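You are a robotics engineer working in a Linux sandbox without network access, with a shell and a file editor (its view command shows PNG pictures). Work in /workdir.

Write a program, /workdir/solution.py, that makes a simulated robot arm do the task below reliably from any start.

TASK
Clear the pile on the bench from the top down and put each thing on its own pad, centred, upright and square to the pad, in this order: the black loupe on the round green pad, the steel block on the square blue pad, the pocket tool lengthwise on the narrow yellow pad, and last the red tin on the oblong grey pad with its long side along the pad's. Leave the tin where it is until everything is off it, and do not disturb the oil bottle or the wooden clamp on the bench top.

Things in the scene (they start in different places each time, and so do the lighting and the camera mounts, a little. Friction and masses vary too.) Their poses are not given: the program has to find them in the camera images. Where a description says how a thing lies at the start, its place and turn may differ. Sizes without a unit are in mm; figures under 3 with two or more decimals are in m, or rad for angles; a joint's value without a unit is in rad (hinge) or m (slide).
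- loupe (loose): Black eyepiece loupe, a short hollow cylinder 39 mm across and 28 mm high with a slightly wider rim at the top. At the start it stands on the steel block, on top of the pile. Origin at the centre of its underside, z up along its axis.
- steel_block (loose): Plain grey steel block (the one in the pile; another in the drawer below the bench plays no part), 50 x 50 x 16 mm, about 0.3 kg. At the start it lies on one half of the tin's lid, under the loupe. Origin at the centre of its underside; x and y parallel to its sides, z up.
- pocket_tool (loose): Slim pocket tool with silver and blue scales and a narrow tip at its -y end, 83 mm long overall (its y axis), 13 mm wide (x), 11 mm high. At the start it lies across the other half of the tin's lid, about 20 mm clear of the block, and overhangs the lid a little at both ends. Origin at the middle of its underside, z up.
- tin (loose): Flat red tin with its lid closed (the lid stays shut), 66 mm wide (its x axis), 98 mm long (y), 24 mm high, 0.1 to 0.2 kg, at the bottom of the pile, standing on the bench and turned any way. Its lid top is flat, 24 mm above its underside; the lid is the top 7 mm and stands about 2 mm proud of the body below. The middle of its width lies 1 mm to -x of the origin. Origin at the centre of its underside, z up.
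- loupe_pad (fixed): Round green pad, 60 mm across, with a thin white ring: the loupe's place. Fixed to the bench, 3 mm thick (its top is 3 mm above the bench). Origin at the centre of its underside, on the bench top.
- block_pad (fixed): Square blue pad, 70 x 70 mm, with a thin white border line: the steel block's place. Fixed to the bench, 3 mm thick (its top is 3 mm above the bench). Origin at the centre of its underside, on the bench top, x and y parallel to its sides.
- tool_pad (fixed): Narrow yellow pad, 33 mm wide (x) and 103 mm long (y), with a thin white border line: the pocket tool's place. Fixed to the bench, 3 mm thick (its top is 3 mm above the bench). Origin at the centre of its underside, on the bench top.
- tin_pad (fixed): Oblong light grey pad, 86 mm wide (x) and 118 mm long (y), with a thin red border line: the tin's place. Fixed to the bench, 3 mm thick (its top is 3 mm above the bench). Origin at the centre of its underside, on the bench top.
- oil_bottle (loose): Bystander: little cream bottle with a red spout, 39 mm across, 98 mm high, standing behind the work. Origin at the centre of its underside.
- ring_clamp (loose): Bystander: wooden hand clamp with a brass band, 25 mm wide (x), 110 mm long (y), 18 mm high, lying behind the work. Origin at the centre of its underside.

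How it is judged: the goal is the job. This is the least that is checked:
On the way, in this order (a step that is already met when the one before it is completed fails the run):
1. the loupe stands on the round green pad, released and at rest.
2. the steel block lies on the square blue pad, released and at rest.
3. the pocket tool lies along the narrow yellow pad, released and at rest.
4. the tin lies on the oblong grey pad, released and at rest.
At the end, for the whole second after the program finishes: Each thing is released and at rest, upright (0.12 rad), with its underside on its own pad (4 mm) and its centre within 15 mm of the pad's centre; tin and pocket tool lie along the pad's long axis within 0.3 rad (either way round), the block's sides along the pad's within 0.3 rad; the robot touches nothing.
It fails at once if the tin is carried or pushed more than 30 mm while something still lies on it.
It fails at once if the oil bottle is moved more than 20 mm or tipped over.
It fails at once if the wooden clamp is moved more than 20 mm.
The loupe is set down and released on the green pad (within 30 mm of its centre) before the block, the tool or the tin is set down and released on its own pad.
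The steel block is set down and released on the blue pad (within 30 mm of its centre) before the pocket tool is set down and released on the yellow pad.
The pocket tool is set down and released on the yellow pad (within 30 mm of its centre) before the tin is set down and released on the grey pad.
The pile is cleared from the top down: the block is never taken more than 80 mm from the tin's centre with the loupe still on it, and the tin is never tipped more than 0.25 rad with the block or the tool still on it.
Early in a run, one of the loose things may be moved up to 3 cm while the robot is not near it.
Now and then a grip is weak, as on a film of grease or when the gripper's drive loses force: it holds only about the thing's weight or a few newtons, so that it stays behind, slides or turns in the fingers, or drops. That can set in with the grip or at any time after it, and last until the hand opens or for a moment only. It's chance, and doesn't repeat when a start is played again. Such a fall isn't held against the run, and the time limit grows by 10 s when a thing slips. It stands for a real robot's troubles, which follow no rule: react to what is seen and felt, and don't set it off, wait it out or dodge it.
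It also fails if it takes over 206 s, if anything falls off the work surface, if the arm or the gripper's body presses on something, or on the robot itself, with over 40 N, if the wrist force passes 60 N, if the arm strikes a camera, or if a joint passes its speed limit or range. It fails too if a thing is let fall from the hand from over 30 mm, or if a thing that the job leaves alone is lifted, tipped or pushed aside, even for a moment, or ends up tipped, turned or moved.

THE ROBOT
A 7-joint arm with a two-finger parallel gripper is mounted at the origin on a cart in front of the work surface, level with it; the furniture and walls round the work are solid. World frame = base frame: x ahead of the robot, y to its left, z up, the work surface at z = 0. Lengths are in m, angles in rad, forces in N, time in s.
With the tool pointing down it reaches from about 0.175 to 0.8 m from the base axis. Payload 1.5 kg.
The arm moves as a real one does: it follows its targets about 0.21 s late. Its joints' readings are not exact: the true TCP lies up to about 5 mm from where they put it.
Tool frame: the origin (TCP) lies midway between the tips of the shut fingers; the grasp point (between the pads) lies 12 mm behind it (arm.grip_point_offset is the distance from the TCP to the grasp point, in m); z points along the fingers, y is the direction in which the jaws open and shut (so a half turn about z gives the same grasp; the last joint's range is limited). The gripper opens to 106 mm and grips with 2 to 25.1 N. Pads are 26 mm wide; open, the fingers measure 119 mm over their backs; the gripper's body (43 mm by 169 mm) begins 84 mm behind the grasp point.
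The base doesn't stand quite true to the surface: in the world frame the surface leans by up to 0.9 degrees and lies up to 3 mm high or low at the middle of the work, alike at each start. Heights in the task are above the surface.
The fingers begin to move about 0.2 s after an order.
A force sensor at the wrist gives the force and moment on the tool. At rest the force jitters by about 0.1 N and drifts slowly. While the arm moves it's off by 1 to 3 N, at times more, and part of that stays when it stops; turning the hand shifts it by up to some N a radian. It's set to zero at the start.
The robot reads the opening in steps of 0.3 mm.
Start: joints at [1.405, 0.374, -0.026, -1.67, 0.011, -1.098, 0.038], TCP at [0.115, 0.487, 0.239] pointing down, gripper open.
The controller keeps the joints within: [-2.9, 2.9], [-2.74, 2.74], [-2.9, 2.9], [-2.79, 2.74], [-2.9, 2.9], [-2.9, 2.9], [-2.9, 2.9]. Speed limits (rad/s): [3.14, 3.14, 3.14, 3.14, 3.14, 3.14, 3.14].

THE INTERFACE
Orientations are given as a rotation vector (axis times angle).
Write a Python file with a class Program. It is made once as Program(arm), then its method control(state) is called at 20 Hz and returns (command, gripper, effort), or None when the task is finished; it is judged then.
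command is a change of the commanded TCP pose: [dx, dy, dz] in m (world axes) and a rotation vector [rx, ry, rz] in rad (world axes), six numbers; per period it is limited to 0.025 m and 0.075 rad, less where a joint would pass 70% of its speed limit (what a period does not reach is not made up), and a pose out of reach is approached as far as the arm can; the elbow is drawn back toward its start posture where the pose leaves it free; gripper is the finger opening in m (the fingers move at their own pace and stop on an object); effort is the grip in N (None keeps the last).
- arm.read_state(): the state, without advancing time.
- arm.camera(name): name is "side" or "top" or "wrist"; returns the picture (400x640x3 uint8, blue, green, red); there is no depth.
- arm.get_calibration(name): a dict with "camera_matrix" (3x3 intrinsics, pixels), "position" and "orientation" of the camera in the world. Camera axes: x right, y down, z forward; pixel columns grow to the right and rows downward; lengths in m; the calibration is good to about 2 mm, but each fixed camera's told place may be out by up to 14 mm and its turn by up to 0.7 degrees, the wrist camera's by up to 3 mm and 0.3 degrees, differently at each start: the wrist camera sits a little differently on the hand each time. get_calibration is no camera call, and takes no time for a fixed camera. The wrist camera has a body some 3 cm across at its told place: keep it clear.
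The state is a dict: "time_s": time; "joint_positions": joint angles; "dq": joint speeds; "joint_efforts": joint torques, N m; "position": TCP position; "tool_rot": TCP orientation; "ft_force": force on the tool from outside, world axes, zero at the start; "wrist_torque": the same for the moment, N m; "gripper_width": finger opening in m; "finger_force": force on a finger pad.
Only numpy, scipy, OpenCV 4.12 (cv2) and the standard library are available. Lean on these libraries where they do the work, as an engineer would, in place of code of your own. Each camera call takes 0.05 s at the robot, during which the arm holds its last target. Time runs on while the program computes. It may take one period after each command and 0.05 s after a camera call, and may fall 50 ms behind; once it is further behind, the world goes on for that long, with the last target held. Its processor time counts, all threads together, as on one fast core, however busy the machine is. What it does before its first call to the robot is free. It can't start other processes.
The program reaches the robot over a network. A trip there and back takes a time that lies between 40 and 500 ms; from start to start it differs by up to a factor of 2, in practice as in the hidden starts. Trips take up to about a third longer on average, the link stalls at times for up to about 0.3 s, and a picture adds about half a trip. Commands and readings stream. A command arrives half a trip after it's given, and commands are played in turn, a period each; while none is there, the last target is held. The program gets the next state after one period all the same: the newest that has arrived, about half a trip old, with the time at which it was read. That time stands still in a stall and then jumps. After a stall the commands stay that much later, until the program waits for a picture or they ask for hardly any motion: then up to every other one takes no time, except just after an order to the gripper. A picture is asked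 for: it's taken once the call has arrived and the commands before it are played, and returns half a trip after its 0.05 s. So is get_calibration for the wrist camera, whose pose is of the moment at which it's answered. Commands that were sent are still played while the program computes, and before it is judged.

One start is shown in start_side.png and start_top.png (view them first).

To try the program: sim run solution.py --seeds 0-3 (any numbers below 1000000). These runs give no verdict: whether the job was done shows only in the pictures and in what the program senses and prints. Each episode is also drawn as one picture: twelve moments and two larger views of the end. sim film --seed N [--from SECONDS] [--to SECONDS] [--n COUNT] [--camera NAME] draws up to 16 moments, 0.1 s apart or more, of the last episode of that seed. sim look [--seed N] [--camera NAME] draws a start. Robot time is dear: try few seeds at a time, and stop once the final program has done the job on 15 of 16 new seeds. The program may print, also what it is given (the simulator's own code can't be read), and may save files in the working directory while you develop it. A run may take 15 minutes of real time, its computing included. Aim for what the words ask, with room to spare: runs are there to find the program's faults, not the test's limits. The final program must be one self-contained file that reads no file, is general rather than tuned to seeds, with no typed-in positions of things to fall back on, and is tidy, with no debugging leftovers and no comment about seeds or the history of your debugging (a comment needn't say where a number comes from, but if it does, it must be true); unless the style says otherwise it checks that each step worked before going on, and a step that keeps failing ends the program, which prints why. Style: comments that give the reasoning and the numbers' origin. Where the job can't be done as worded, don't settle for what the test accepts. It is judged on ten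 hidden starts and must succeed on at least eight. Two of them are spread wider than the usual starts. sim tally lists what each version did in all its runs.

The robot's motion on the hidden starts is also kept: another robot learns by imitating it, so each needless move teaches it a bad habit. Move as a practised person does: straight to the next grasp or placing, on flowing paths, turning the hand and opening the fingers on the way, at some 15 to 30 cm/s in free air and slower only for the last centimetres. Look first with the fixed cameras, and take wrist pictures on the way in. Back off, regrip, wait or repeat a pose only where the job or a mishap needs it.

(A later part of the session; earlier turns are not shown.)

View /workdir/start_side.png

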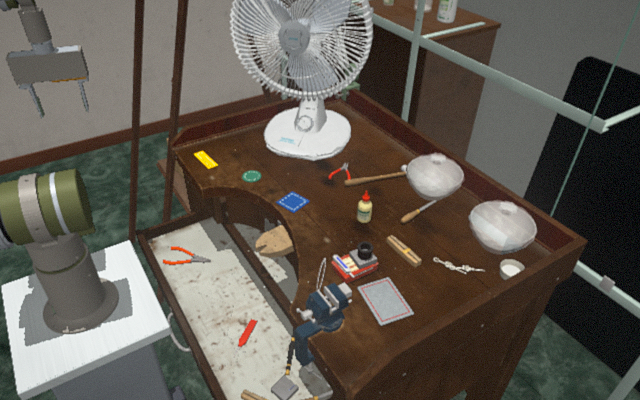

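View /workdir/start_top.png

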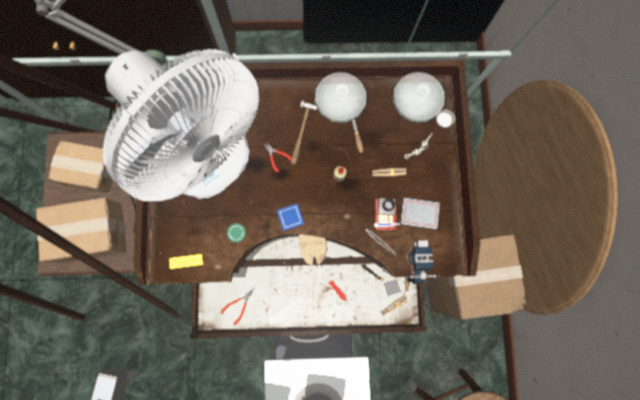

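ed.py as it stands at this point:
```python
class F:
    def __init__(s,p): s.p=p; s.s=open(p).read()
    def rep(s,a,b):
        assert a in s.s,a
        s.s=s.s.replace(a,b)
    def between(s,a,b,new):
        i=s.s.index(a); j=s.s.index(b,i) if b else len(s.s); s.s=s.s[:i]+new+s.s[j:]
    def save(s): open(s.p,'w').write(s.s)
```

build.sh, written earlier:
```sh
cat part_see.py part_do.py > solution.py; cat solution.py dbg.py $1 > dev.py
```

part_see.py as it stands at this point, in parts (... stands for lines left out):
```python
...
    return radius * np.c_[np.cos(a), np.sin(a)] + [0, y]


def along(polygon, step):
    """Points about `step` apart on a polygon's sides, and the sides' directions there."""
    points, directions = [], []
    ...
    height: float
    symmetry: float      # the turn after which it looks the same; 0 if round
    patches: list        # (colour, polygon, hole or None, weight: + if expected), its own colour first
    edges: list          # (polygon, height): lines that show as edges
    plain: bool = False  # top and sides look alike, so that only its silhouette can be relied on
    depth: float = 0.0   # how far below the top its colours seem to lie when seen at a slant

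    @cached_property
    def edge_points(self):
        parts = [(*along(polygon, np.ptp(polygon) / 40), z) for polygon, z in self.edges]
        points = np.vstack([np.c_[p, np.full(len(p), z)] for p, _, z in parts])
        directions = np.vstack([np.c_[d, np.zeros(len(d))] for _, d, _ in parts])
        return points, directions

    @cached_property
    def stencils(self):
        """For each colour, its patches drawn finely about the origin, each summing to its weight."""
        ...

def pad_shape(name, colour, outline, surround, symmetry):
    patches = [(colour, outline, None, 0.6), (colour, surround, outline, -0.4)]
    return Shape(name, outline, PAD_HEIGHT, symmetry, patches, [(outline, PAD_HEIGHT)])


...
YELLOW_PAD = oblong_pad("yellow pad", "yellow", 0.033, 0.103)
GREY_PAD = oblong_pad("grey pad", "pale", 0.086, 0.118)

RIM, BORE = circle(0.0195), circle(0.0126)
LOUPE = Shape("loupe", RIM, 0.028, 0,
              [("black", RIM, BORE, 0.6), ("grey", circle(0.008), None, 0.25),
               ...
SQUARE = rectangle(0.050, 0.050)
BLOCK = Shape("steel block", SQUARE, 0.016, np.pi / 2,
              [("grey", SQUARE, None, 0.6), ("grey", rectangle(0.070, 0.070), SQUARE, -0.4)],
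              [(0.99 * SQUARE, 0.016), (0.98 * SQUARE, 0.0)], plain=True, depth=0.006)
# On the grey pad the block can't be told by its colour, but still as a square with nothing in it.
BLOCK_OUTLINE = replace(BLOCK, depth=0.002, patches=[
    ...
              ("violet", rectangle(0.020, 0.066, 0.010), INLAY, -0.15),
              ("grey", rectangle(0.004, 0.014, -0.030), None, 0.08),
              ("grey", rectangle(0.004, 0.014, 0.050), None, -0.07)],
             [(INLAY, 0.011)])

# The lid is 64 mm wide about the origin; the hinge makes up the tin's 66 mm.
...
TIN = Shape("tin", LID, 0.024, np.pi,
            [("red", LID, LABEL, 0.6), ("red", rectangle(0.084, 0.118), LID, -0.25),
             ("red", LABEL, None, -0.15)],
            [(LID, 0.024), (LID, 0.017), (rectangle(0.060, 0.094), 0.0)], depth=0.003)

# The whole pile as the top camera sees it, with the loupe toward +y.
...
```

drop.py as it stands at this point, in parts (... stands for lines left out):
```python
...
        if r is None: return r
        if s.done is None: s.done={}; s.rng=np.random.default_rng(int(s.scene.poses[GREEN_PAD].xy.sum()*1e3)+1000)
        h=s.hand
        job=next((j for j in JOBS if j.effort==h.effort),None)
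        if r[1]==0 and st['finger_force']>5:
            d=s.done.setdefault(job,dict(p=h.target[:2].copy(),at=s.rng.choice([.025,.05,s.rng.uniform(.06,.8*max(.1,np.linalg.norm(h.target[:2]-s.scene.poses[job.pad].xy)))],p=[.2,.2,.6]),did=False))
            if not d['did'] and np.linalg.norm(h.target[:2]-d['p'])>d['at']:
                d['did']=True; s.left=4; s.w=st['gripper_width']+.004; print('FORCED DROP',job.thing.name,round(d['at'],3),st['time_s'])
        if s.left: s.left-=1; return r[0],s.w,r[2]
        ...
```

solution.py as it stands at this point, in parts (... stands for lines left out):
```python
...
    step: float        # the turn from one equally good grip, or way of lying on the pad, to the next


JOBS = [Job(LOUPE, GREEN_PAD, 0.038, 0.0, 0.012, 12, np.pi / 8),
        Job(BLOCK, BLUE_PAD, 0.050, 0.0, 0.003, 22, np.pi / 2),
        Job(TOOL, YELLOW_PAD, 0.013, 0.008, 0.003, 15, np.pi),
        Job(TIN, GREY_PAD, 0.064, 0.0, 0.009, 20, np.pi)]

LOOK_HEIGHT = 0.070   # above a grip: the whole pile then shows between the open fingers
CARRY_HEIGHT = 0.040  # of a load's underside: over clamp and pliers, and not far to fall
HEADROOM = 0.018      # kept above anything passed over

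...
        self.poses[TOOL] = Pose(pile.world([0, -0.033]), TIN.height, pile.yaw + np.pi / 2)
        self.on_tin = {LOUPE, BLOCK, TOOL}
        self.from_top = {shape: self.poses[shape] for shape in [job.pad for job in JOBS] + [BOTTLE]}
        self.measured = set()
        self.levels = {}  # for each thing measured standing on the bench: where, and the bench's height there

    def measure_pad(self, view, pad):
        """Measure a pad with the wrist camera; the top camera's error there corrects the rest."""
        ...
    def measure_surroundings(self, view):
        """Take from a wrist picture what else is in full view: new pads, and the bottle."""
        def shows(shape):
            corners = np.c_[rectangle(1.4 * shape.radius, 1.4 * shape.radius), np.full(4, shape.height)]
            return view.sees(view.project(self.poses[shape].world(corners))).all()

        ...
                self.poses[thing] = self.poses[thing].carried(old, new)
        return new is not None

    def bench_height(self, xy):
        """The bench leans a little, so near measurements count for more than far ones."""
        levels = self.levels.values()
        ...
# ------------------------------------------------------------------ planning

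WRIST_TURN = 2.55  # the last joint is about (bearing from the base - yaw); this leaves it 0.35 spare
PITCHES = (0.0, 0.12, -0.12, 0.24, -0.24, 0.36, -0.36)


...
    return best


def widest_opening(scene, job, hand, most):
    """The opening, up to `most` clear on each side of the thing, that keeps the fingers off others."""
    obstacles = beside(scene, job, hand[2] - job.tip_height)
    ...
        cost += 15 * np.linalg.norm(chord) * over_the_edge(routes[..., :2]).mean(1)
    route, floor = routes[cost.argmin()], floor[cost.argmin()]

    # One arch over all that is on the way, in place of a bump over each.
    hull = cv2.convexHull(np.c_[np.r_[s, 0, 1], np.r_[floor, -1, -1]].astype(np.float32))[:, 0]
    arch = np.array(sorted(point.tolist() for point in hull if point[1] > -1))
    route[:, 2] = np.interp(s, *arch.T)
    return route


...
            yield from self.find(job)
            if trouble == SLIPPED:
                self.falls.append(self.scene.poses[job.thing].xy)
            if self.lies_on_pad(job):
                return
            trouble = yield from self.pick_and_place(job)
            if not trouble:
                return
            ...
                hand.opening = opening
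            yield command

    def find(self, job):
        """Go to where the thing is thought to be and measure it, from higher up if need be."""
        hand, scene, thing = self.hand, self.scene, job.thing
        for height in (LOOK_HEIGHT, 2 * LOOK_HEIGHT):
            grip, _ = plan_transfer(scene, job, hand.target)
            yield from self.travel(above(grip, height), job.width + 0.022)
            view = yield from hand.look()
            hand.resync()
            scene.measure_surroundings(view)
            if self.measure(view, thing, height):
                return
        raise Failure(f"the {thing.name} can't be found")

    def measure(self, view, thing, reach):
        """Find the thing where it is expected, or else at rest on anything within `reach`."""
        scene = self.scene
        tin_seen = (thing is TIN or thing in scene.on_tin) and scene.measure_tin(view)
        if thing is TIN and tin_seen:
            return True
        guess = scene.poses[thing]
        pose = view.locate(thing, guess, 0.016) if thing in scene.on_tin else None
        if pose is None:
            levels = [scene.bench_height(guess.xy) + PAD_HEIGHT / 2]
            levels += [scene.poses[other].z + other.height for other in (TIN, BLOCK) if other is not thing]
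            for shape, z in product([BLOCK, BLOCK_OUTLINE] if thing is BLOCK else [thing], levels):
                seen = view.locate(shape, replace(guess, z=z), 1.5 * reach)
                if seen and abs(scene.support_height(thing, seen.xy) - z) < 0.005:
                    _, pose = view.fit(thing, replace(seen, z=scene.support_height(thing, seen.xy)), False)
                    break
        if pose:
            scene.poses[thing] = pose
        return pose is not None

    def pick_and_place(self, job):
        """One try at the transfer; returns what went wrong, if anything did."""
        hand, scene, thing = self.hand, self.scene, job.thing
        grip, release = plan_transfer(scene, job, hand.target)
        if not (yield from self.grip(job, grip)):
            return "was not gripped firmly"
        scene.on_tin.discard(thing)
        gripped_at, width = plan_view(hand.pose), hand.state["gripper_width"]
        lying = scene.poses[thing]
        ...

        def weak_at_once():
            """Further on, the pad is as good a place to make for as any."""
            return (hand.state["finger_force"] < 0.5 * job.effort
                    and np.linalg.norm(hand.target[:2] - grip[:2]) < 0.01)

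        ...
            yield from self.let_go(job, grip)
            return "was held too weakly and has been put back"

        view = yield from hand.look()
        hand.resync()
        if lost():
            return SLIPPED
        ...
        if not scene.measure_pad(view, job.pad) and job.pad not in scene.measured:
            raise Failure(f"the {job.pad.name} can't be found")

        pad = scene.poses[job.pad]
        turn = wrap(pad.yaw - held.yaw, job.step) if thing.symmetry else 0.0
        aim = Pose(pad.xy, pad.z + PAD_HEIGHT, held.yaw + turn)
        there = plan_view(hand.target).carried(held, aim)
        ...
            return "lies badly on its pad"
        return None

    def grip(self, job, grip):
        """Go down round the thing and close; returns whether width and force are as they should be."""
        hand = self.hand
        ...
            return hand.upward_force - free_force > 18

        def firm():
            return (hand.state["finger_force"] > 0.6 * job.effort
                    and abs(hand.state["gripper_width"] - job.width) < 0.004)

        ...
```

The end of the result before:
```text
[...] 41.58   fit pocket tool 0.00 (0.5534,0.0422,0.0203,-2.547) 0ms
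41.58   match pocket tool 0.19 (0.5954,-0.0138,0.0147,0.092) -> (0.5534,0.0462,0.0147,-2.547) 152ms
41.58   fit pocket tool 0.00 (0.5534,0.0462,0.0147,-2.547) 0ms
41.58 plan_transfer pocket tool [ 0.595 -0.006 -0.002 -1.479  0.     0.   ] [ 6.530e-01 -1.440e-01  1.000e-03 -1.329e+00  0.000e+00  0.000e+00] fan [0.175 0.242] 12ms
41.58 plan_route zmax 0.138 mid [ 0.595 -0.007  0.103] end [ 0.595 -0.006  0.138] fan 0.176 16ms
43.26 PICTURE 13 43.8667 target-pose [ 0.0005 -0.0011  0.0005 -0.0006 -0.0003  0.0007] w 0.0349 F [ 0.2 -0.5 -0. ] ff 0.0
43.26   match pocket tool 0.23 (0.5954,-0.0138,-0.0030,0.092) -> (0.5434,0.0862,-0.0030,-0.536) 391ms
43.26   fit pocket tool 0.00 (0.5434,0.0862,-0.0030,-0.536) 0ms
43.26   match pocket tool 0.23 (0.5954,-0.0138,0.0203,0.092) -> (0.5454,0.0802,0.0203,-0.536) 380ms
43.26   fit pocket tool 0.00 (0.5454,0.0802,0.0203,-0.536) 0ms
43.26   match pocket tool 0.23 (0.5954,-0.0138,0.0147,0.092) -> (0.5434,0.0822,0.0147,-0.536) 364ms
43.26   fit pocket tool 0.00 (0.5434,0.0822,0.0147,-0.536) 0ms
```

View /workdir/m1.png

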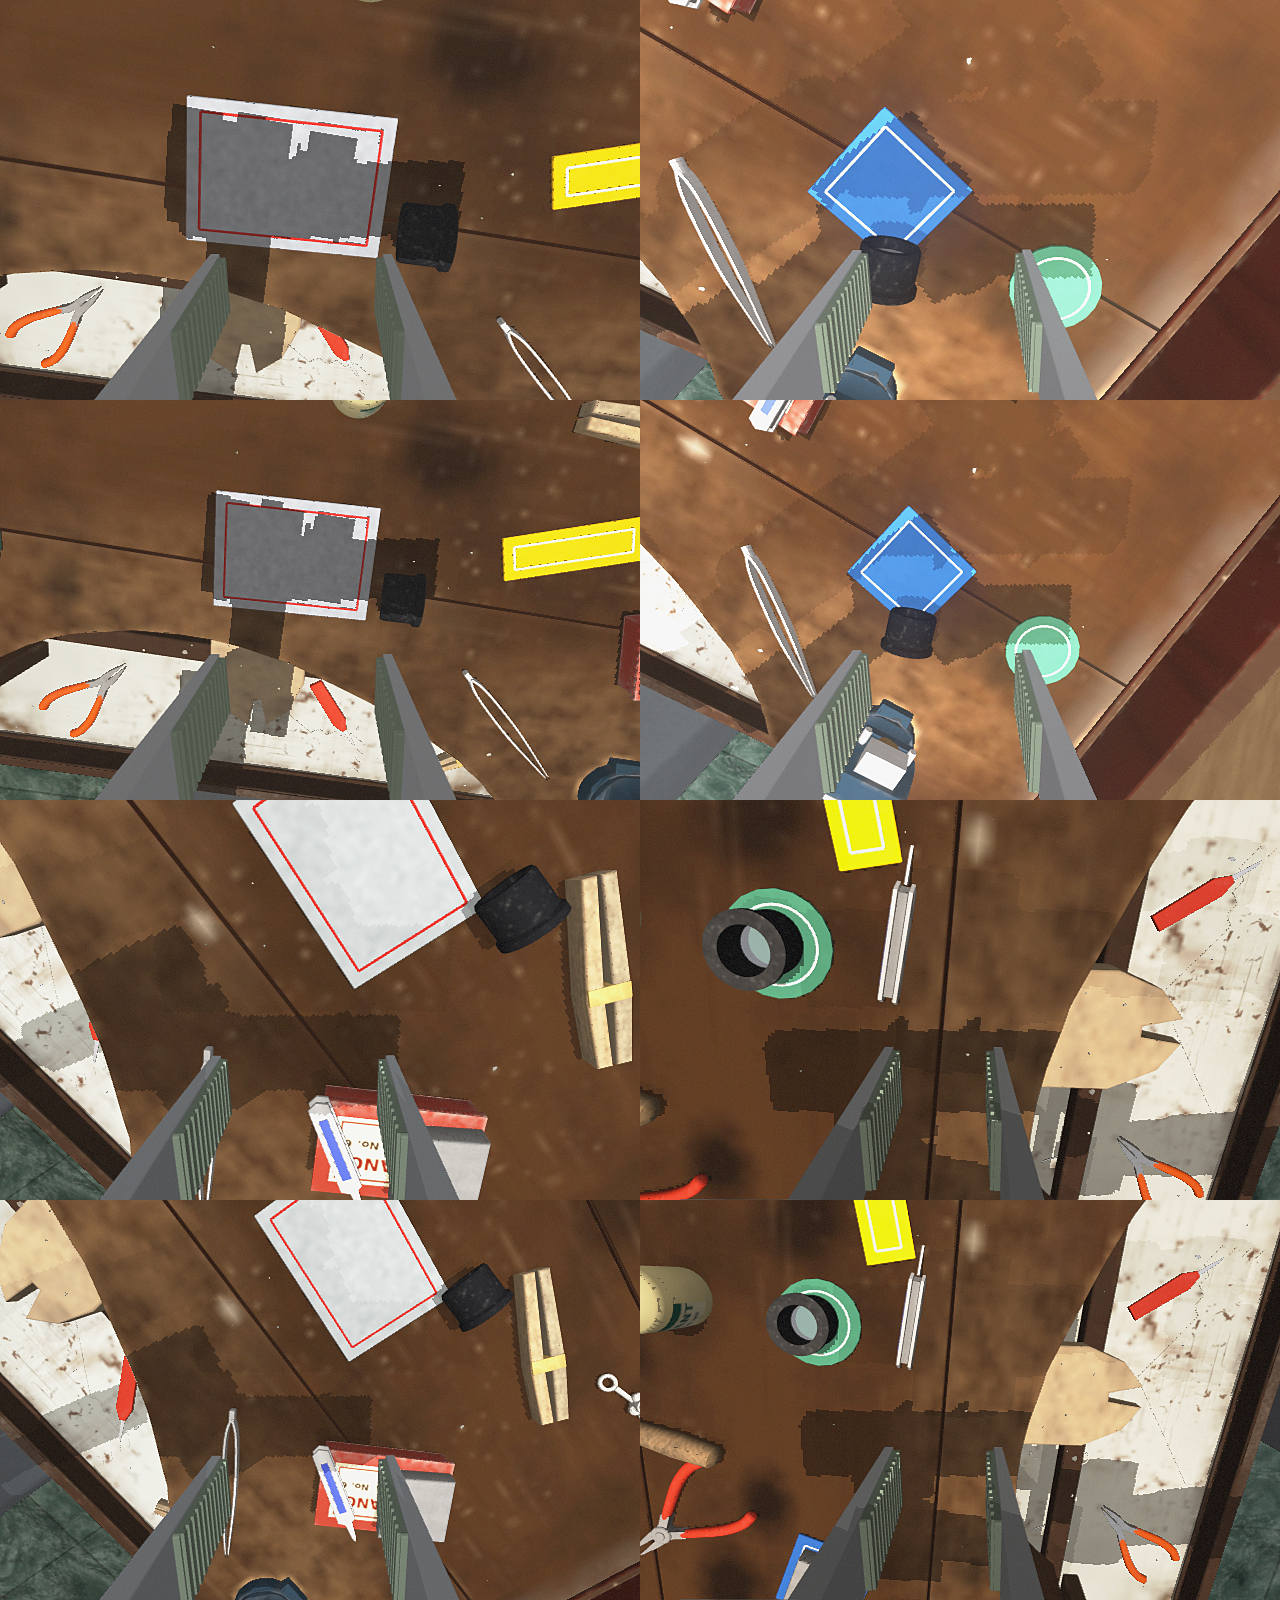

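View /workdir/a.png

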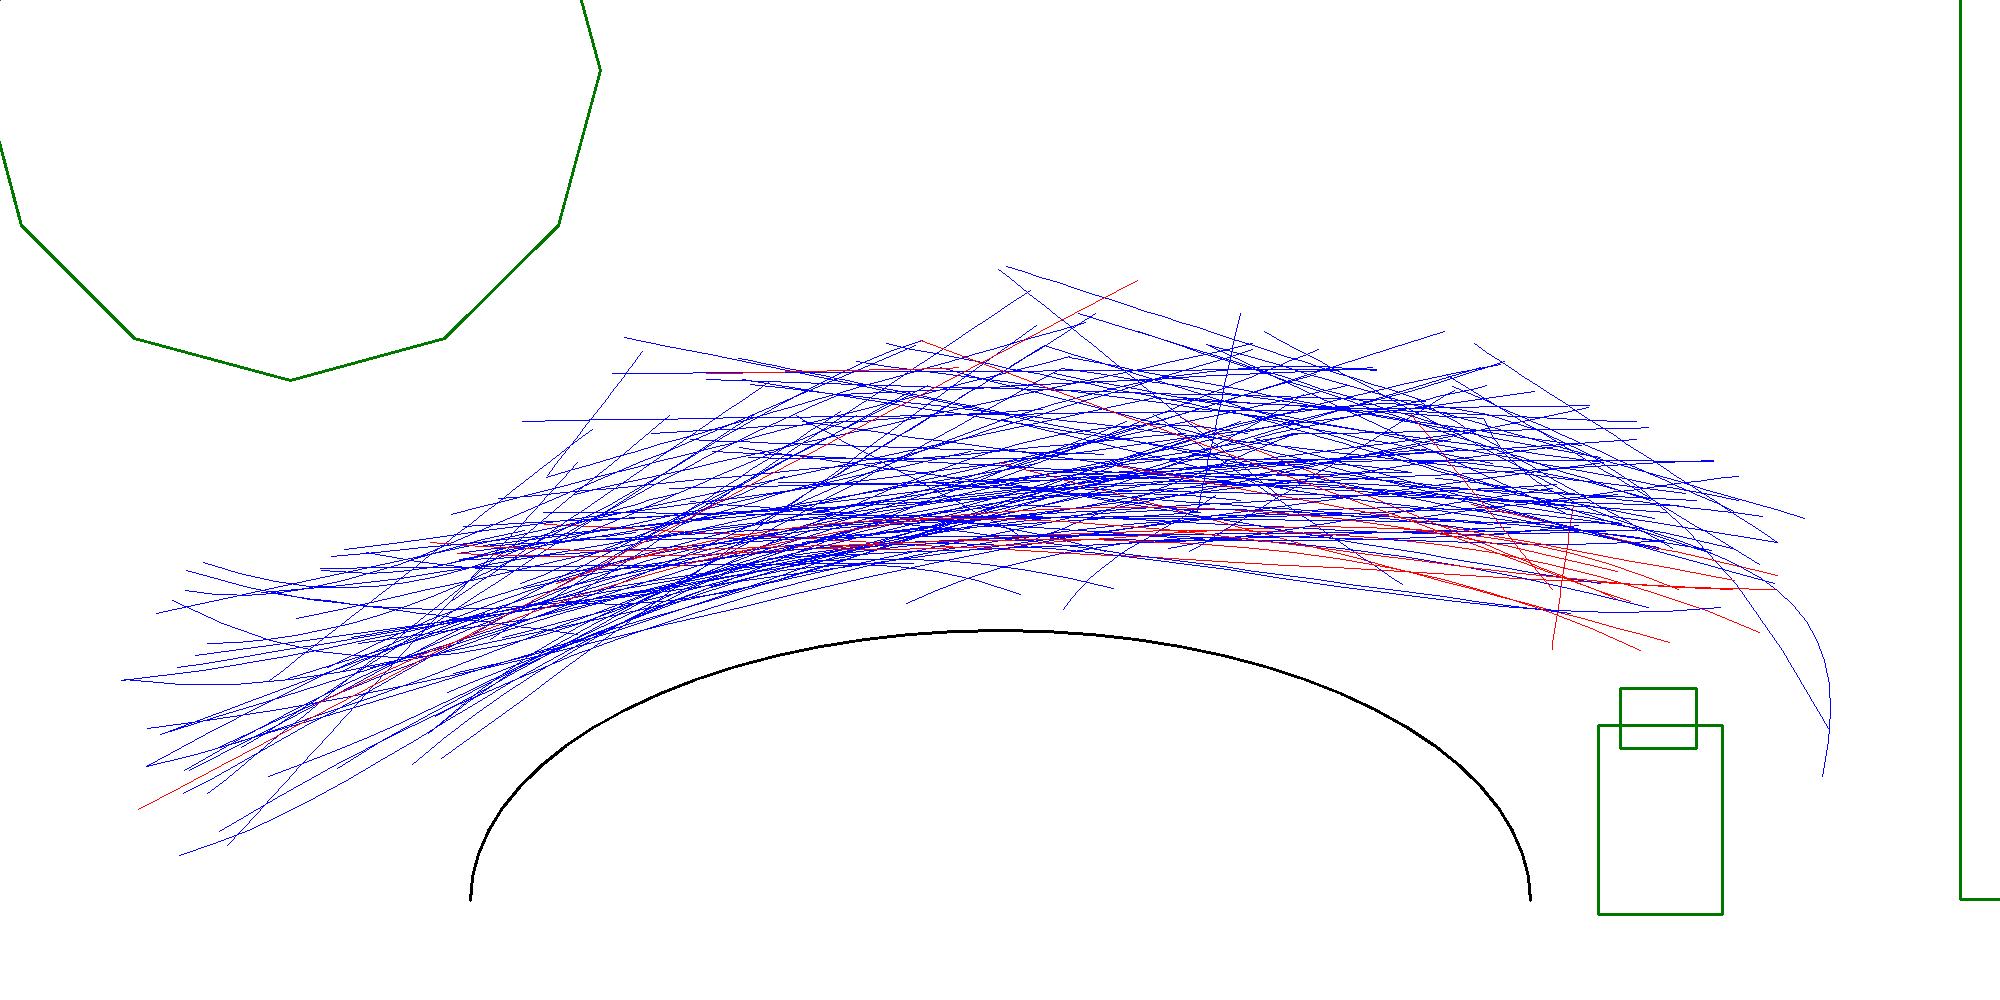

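```bash
cd /workdir; python3 - <<'E'
from ed import F
f=F('part_see.py')
f.rep("    edges: list          # (polygon, height): lines that show as edges","    edges: list          # closed lines, as x, y, z corners, that show as edges")
f.between("        parts = [(*along","    @cached_property\n    def stencils",'''        """Points along its edges, and the edges' directions there."""
        parts = [along(line, np.ptp(line, axis=0).max() / 40) for line in self.edges]
        return tuple(np.vstack(column) for column in zip(*parts))

''')
f.rep("def along(polygon, step):",'''def at_height(polygon, z):
    return np.c_[polygon, np.full(len(polygon), z)]


def along(polygon, step):''')
f.rep("[(outline, PAD_HEIGHT)]","[at_height(outline, PAD_HEIGHT)]")
f.between("RIM, BORE =","SQUARE =",'''RIM, BORE, FOOT = circle(0.0195), circle(0.0126), circle(0.0173)
LOUPE = Shape("loupe", RIM, 0.028, 0,
              [("black", RIM, BORE, 0.5), ("black", circle(0.032), circle(0.025), -0.15),
               ("grey", circle(0.008), None, 0.2), ("black", circle(0.008), None, -0.15)],
              [at_height(RIM, 0.028), at_height(BORE, 0.028), at_height(FOOT, 0.0)], depth=0.009)

# A dropped loupe often ends on its side. Here it lies with its rim, 5 mm thick, toward +y.
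TOPPLED_LOUPE = Shape(
    "toppled loupe", rectangle(0.039, 0.028), 0.039, 2 * np.pi,
    [("soot", circle(0.014), None, 0.6), ("soot", circle(0.034), circle(0.026), -0.4)],
    [np.c_[ring[:, 0], np.full(len(ring), y), ring[:, 1] + ring.max()]
     for ring, y in ((FOOT, -0.014), (RIM, 0.009), (RIM, 0.014))], plain=True, depth=0.020)

''')
f.rep("[(0.99 * SQUARE, 0.016), (0.98 * SQUARE, 0.0)]","[at_height(0.99 * SQUARE, 0.016), at_height(0.98 * SQUARE, 0.0)]")
f.rep("[(INLAY, 0.011)]","[at_height(INLAY, 0.011)]")
f.rep("[(LID, 0.024), (LID, 0.017), (rectangle(0.060, 0.094), 0.0)], depth","[at_height(LID, 0.024), at_height(LID, 0.017), at_height(rectangle(0.060, 0.094), 0.0)],\n            depth")
f.rep('''                "bright":''','''                "soot": lambda: (s < 70) & (v < 70),
                "bright":''')
f.s+='''
    def locate_toppled_loupe(self, guess, reach):
        """Its colour gives only the place; the way it points is tried out on its silhouette."""
        score, start = self.match(TOPPLED_LOUPE, guess, reach, turn=0.0)
        if score < 0.3:
            return None
        share, pose = max((self.fit(TOPPLED_LOUPE, replace(start, yaw=yaw), False)
                           for yaw in np.arange(0, 2 * np.pi, 0.2)), key=lambda fit: fit[0])
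        return pose if share > 0.55 else None
'''
f.save()

f=F('part_do.py')
f.rep("0.038, 0.0, 0.012, 12,","0.038, 0.0, 0.012, 15,")
f.rep("CARRY_HEIGHT = 0.040","CARRY_HEIGHT = 0.035")
f.rep("corners = np.c_[rectangle(1.4 * shape.radius, 1.4 * shape.radius), np.full(4, shape.height)]","corners = at_height(rectangle(1.4 * shape.radius, 1.4 * shape.radius), shape.height)")
f.between("    # One arch over all","    return route",'''    reached = np.r_[0, np.cumsum(np.linalg.norm(np.diff(route[:, :2], axis=0), axis=1))]
    if job:  # ramps of 1 in 4 over what is on the way, and otherwise low, in case it falls
        route[:, 2] = (floor - abs(reached - reached[:, None]) / 4).max(1)
    else:  # one arch over it all
        hull = cv2.convexHull(np.c_[np.r_[s, 0, 1], np.r_[floor, -1, -1]].astype(np.float32))[:, 0]
        arch = np.array(sorted(point.tolist() for point in hull if point[1] > -1))
        route[:, 2] = np.interp(s, *arch.T)
''')
f.rep("def widest_opening(",'''def plan_righting(scene, job, now):
    """Hand poses (grip, release) that tip the toppled loupe back on to its foot.

    It is held by the rim with the hand leaning that way, and the hand then leans over to the other
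    side. It falls on to its foot once raised past about 0.7 rad; the rest of TIP_UP is to spare.
    """
    pose = scene.poses[LOUPE]
    options = []
    for yaw, lean in product(turn_options(pose.yaw + np.pi / 2, np.pi, pose.xy), (0.35, 0.58, 0.8)):
        side = np.sign(np.sin(yaw - pose.yaw))
        # The rim's centre, 10 mm up the fingers, starts 19.5 mm above the bench and ends 30 above.
        hands = np.array([above(np.array([*pose.world([0, 0.0115]), pose.z + z, yaw, side * pitch, 0]),
                                -0.010 * np.cos(pitch))
                          for z, pitch in ((0.0195, lean), (0.030, lean - TIP_UP))])
        wrists = in_world(hands, UPPER_HAND[-1:])[:, 0, :2]
        cost = crowding(scene, job, hands, job.width + 0.02, LOOK_HEIGHT).sum() + 0.3 * turning(now, hands[0])
        cost += 100 * np.maximum(0, np.linalg.norm(wrists, axis=1) - 0.75).sum() + abs(lean - TIP_UP / 2)
        options.append((cost, hands))
    return min(options, key=lambda option: option[0])[1]


def widest_opening(''')
f.rep("PITCHES = (","TIP_UP = 1.15      # the turn that stands a toppled loupe up\nPITCHES = (")
f.rep("        self.measured = set()\n","        self.measured = set()\n        self.loupe_toppled = False\n")
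f.rep('''            if self.lies_on_pad(job):
                return
''','''            if self.scene.loupe_toppled:
                print("The loupe lies on its side; standing it up.")
                yield from self.stand_up(job)
                continue
            if self.lies_on_pad(job):
                return
''')
f.between("    def find(self","    def pick_and_place",'''    def find(self, job):
        """Get the hand over the thing and measure it. If it isn't there, look from higher up."""
        hand, scene, thing = self.hand, self.scene, job.thing

        def grip():
            return (plan_righting if scene.loupe_toppled else plan_transfer)(scene, job, hand.target)[0]

        height = LOOK_HEIGHT
        for _ in range(5):
            yield from self.travel(above(grip(), height), job.width + 0.022)
            view = yield from hand.look()
            hand.resync()
            scene.measure_surroundings(view)
            if not scene.measure_thing(view, thing, reach=2 * height):
                height += LOOK_HEIGHT
                if height > 3.5 * LOOK_HEIGHT:
                    break
                continue
            # From far to one side it is neither measured well nor safe to go straight for.
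            if np.linalg.norm(above(grip(), height)[:2] - hand.target[:2]) < 0.04:
                return
            height = LOOK_HEIGHT
        raise Failure(f"the {thing.name} can't be found lying in a way that the hand can deal with")

    def stand_up(self, job):
        hand, scene = self.hand, self.scene
        grip, release = plan_righting(scene, job, hand.target)
        if not (yield from self.grip(job, grip)):
            return

        def lost():
            return hand.state["gripper_width"] < job.width - 0.008

        rise = np.array([0, 0, 0.015, 0, 0, 0])
        yield from hand.move([(grip + rise, LIFT_SPEED), (release + rise, LIFT_SPEED)], stop=lost)
        if not lost() and (yield from self.lower(job, release, False, lost)):
            yield from self.let_go(job, release)
        scene.loupe_toppled = False  # until the next look says otherwise

''')
f.rep("    def bench_height(self",'''    def measure_thing(self, view, thing, reach):
        """Find the thing where it is expected, or else at rest on anything within `reach`."""
        tin_seen = (thing is TIN or thing in self.on_tin) and self.measure_tin(view)
        if thing is TIN and tin_seen:
            return True
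        guess = self.poses[thing]
        if thing in self.on_tin:
            pose = view.locate(thing, guess, 0.016)
            if pose:
                self.poses[thing] = pose
                return True

        levels = [self.bench_height(guess.xy) + PAD_HEIGHT / 2]
        levels += [self.poses[other].z + other.height for other in (TIN, BLOCK) if other is not thing]
        looks = {LOUPE: [LOUPE, TOPPLED_LOUPE], BLOCK: [BLOCK, BLOCK_OUTLINE]}.get(thing, [thing])
        for shape, z in product(looks, levels):
            start, toppled = replace(guess, z=z), shape is TOPPLED_LOUPE
            pose = view.locate_toppled_loupe(start, reach) if toppled else view.locate(shape, start, reach)
            if pose and abs(self.support_height(thing, pose.xy) - z) < 0.005:
                _, self.poses[thing] = view.fit(shape, replace(pose, z=self.support_height(thing, pose.xy)), False)
                self.on_tin.discard(thing)
                self.loupe_toppled = toppled
                return True
        return False

    def bench_height(self''')
f.rep('''["finger_force"] < 0.5 * job.effort''','''["finger_force"] < 0.7 * job.effort''')
f.rep('''["finger_force"] > 0.6 * job.effort''','''["finger_force"] > 0.85 * job.effort''')
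f.between("        view = yield from hand.look()\n        hand.resync()\n        if lost","        pad = scene.poses[job.pad]\n        turn",'''        for last_look in (False, True):
            view = yield from hand.look()
            hand.resync()
            if lost():
                return SLIPPED
            held, steady = self.check_hold(view, thing, in_hand())
            scene.measure_surroundings(view)
            if scene.measure_pad(view, job.pad) or job.pad in scene.measured:
                break
            if last_look:
                raise Failure(f"the {job.pad.name} can't be found")
            # The load hides the pad; from higher up the camera sees past it.
            yield from hand.move([(above(hand.target, LOOK_HEIGHT), VERTICAL_SPEED)], stop=lost)
        if not steady:
            print(f"The {thing.name} has moved in the fingers; setting it down by feel.")

''')
f.rep("    def grip(self, job, grip):",'''    def check_hold(self, view, thing, expected):
        """(Pose of the held thing, whether it still sits as it was gripped); hides it in the view.

        Pad and thing are measured in one picture, so the camera's mounting error drops out.
        """
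        seen = view.locate(thing, expected, 0.008, 0.0)
        # Sliding down, as well as along, shows as a shift along the tool's x axis.
        steady = seen is not None and abs((seen.xy - expected.xy) @ rot2(self.hand.target[3])[:, 0]) < 0.004
        held = replace(expected, xy=seen.xy) if steady else expected
        view.hide(held.world(np.vstack([at_height(1.08 * thing.outline, z) for z in (0, thing.height)])))
        return held, steady

    def grip(self, job, grip):''')
f.save()
E
sed -i "s/job=next((j for j in JOBS if j.effort==h.effort),None)/job=min(JOBS,key=lambda j:abs(j.width-st['gripper_width']))/; s/if not d\['did'\] and/if job in WHICH and not d['did'] and/" drop.py; sed -i '1i WHICH=(JOBS[0],JOBS[1],JOBS[3])' drop.py
sh build.sh drop.py
cat > t.py <<'E'
from solution import *
import pickle,glob,time
T=[]
for k in (3913,3908,3909):
    L=pickle.load(open(glob.glob(f'd/run_*{k}*')[0],'rb'))
    for v in L['views'][-2:]:
        w=View(v['im'],v['K'],v['p'],v['R']); w.hidden=v['hidden']; g=Pose(v['state']['position'][:2],0.)
        t=time.time(); sc,st=w.match(TOPPLED_LOUPE,g,.2,0.)
        r=[w.fit(TOPPLED_LOUPE,replace(st,yaw=y),False) for y in np.arange(0,6.28,.2)]; q=max(r,key=lambda a:a[0])[1]
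        print(k,round(sc,2),[round(float(a),2) for a,_ in r],q,time.time()-t, w.locate(LOUPE,g,.2))
        px=w.visible_edges(TOPPLED_LOUPE,q)[1]; c=np.clip(px.mean(0).astype(int)-[60,60],0,[520,280]); o=cv2.resize(w.image[c[1]:c[1]+120,c[0]:c[0]+120],None,fx=4,fy=4,interpolation=cv2.INTER_CUBIC)
        for u in px: cv2.circle(o,tuple(((u-c+.5)*4).astype(int)),1,(255,0,255),-1)
        cv2.circle(o,tuple(((w.project(q.world([0,.0115,.039]))-c+.5)*4).astype(int)),6,(0,255,0),-1); T.append(o)
cv2.imwrite('m0.png',np.vstack([np.hstack(T[:3]),np.hstack(T[3:])]))
E
python3 t.py
```

View /workdir/m0.png

```text
3913 0.94 [0.5, 0.42, 0.32, 0.25, 0.29, 0.29, 0.32, 0.23, 0.43, 0.39, 0.33, 0.27, 0.26, 0.28, 0.32, 0.29, 0.45, 0.52, 0.31, 0.17, 0.25, 0.29, 0.32, 0.54, 0.55, 0.35, 0.28, 0.27, 0.28, 0.22, 0.57, 0.34] Pose(xy=array([ 0.60046675, -0.09944113]), z=np.float64(-2.112385959886446e-08), yaw=np.float64(6.185640714352226)) 0.789985179901123 None
3913 1.0 [0.61, 0.51, 0.35, 0.31, 0.28, 0.19, 0.28, 0.44, 0.49, 0.54, 0.25, 0.26, 0.3, 0.34, 0.44, 0.51, 0.55, 0.44, 0.38, 0.32, 0.2, 0.4, 0.37, 0.67, 0.64, 0.6, 0.36, 0.36, 0.28, 0.41, 0.43, 0.61] Pose(xy=array([ 0.60442521, -0.10168244]), z=np.float64(-1.1092380216282969e-07), yaw=np.float64(4.72824044127946)) 1.0655615329742432 None
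3908 0.65 [0.38, 0.53, 0.78, 0.58, 0.34, 0.26, 0.25, 0.35, 0.51, 0.56, 0.75, 0.32, 0.21, 0.24, 0.28, 0.21, 0.35, 0.42, 0.43, 0.33, 0.33, 0.25, 0.23, 0.27, 0.59, 0.6, 0.47, 0.44, 0.48, 0.31, 0.24, 0.31] Pose(xy=array([ 0.56139875, -0.3022662 ]), z=np.float64(6.415699811887661e-11), yaw=np.float64(0.4292571692841933)) 0.6406340599060059 None
3908 0.91 [0.32, 0.44, 0.59, 0.44, 0.37, 0.25, 0.36, 0.41, 0.43, 0.55, 0.64, 0.49, 0.39, 0.32, 0.35, 0.34, 0.35, 0.43, 0.63, 0.59, 0.33, 0.3, 0.29, 0.5, 0.61, 0.59, 0.6, 0.52, 0.36, 0.28, 0.24, 0.36] Pose(xy=array([ 0.55984431, -0.30051452]), z=np.float64(2.6306479272544992e-08), yaw=np.float64(1.8806341185726763)) 0.7061123847961426 None
3909 0.98 [0.56, 0.55, 0.39, 0.34, 0.27, 0.18, 0.32, 0.45, 0.53, 0.57, 0.27, 0.19, 0.17, 0.31, 0.42, 0.46, 0.61, 0.59, 0.33, 0.19, 0.2, 0.27, 0.31, 0.45, 0.49, 0.51, 0.29, 0.21, 0.23, 0.32, 0.49, 0.51] Pose(xy=array([ 0.73693176, -0.20027497]), z=np.float64(9.202351724260276e-08), yaw=np.float64(3.2197189772056296)) 0.6727573871612549 None
3909 0.99 [0.57, 0.54, 0.51, 0.42, 0.38, 0.38, 0.34, 0.55, 0.47, 0.5, 0.46, 0.23, 0.34, 0.34, 0.39, 0.47, 0.67, 0.64, 0.35, 0.28, 0.25, 0.28, 0.4, 0.56, 0.56, 0.59, 0.39, 0.22, 0.27, 0.39, 0.44, 0.55] Pose(xy=array([ 0.73709228, -0.19898984]), z=np.float64(6.393620695330926e-08), yaw=np.float64(3.2183906546324645)) 0.6548192501068115 None
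```

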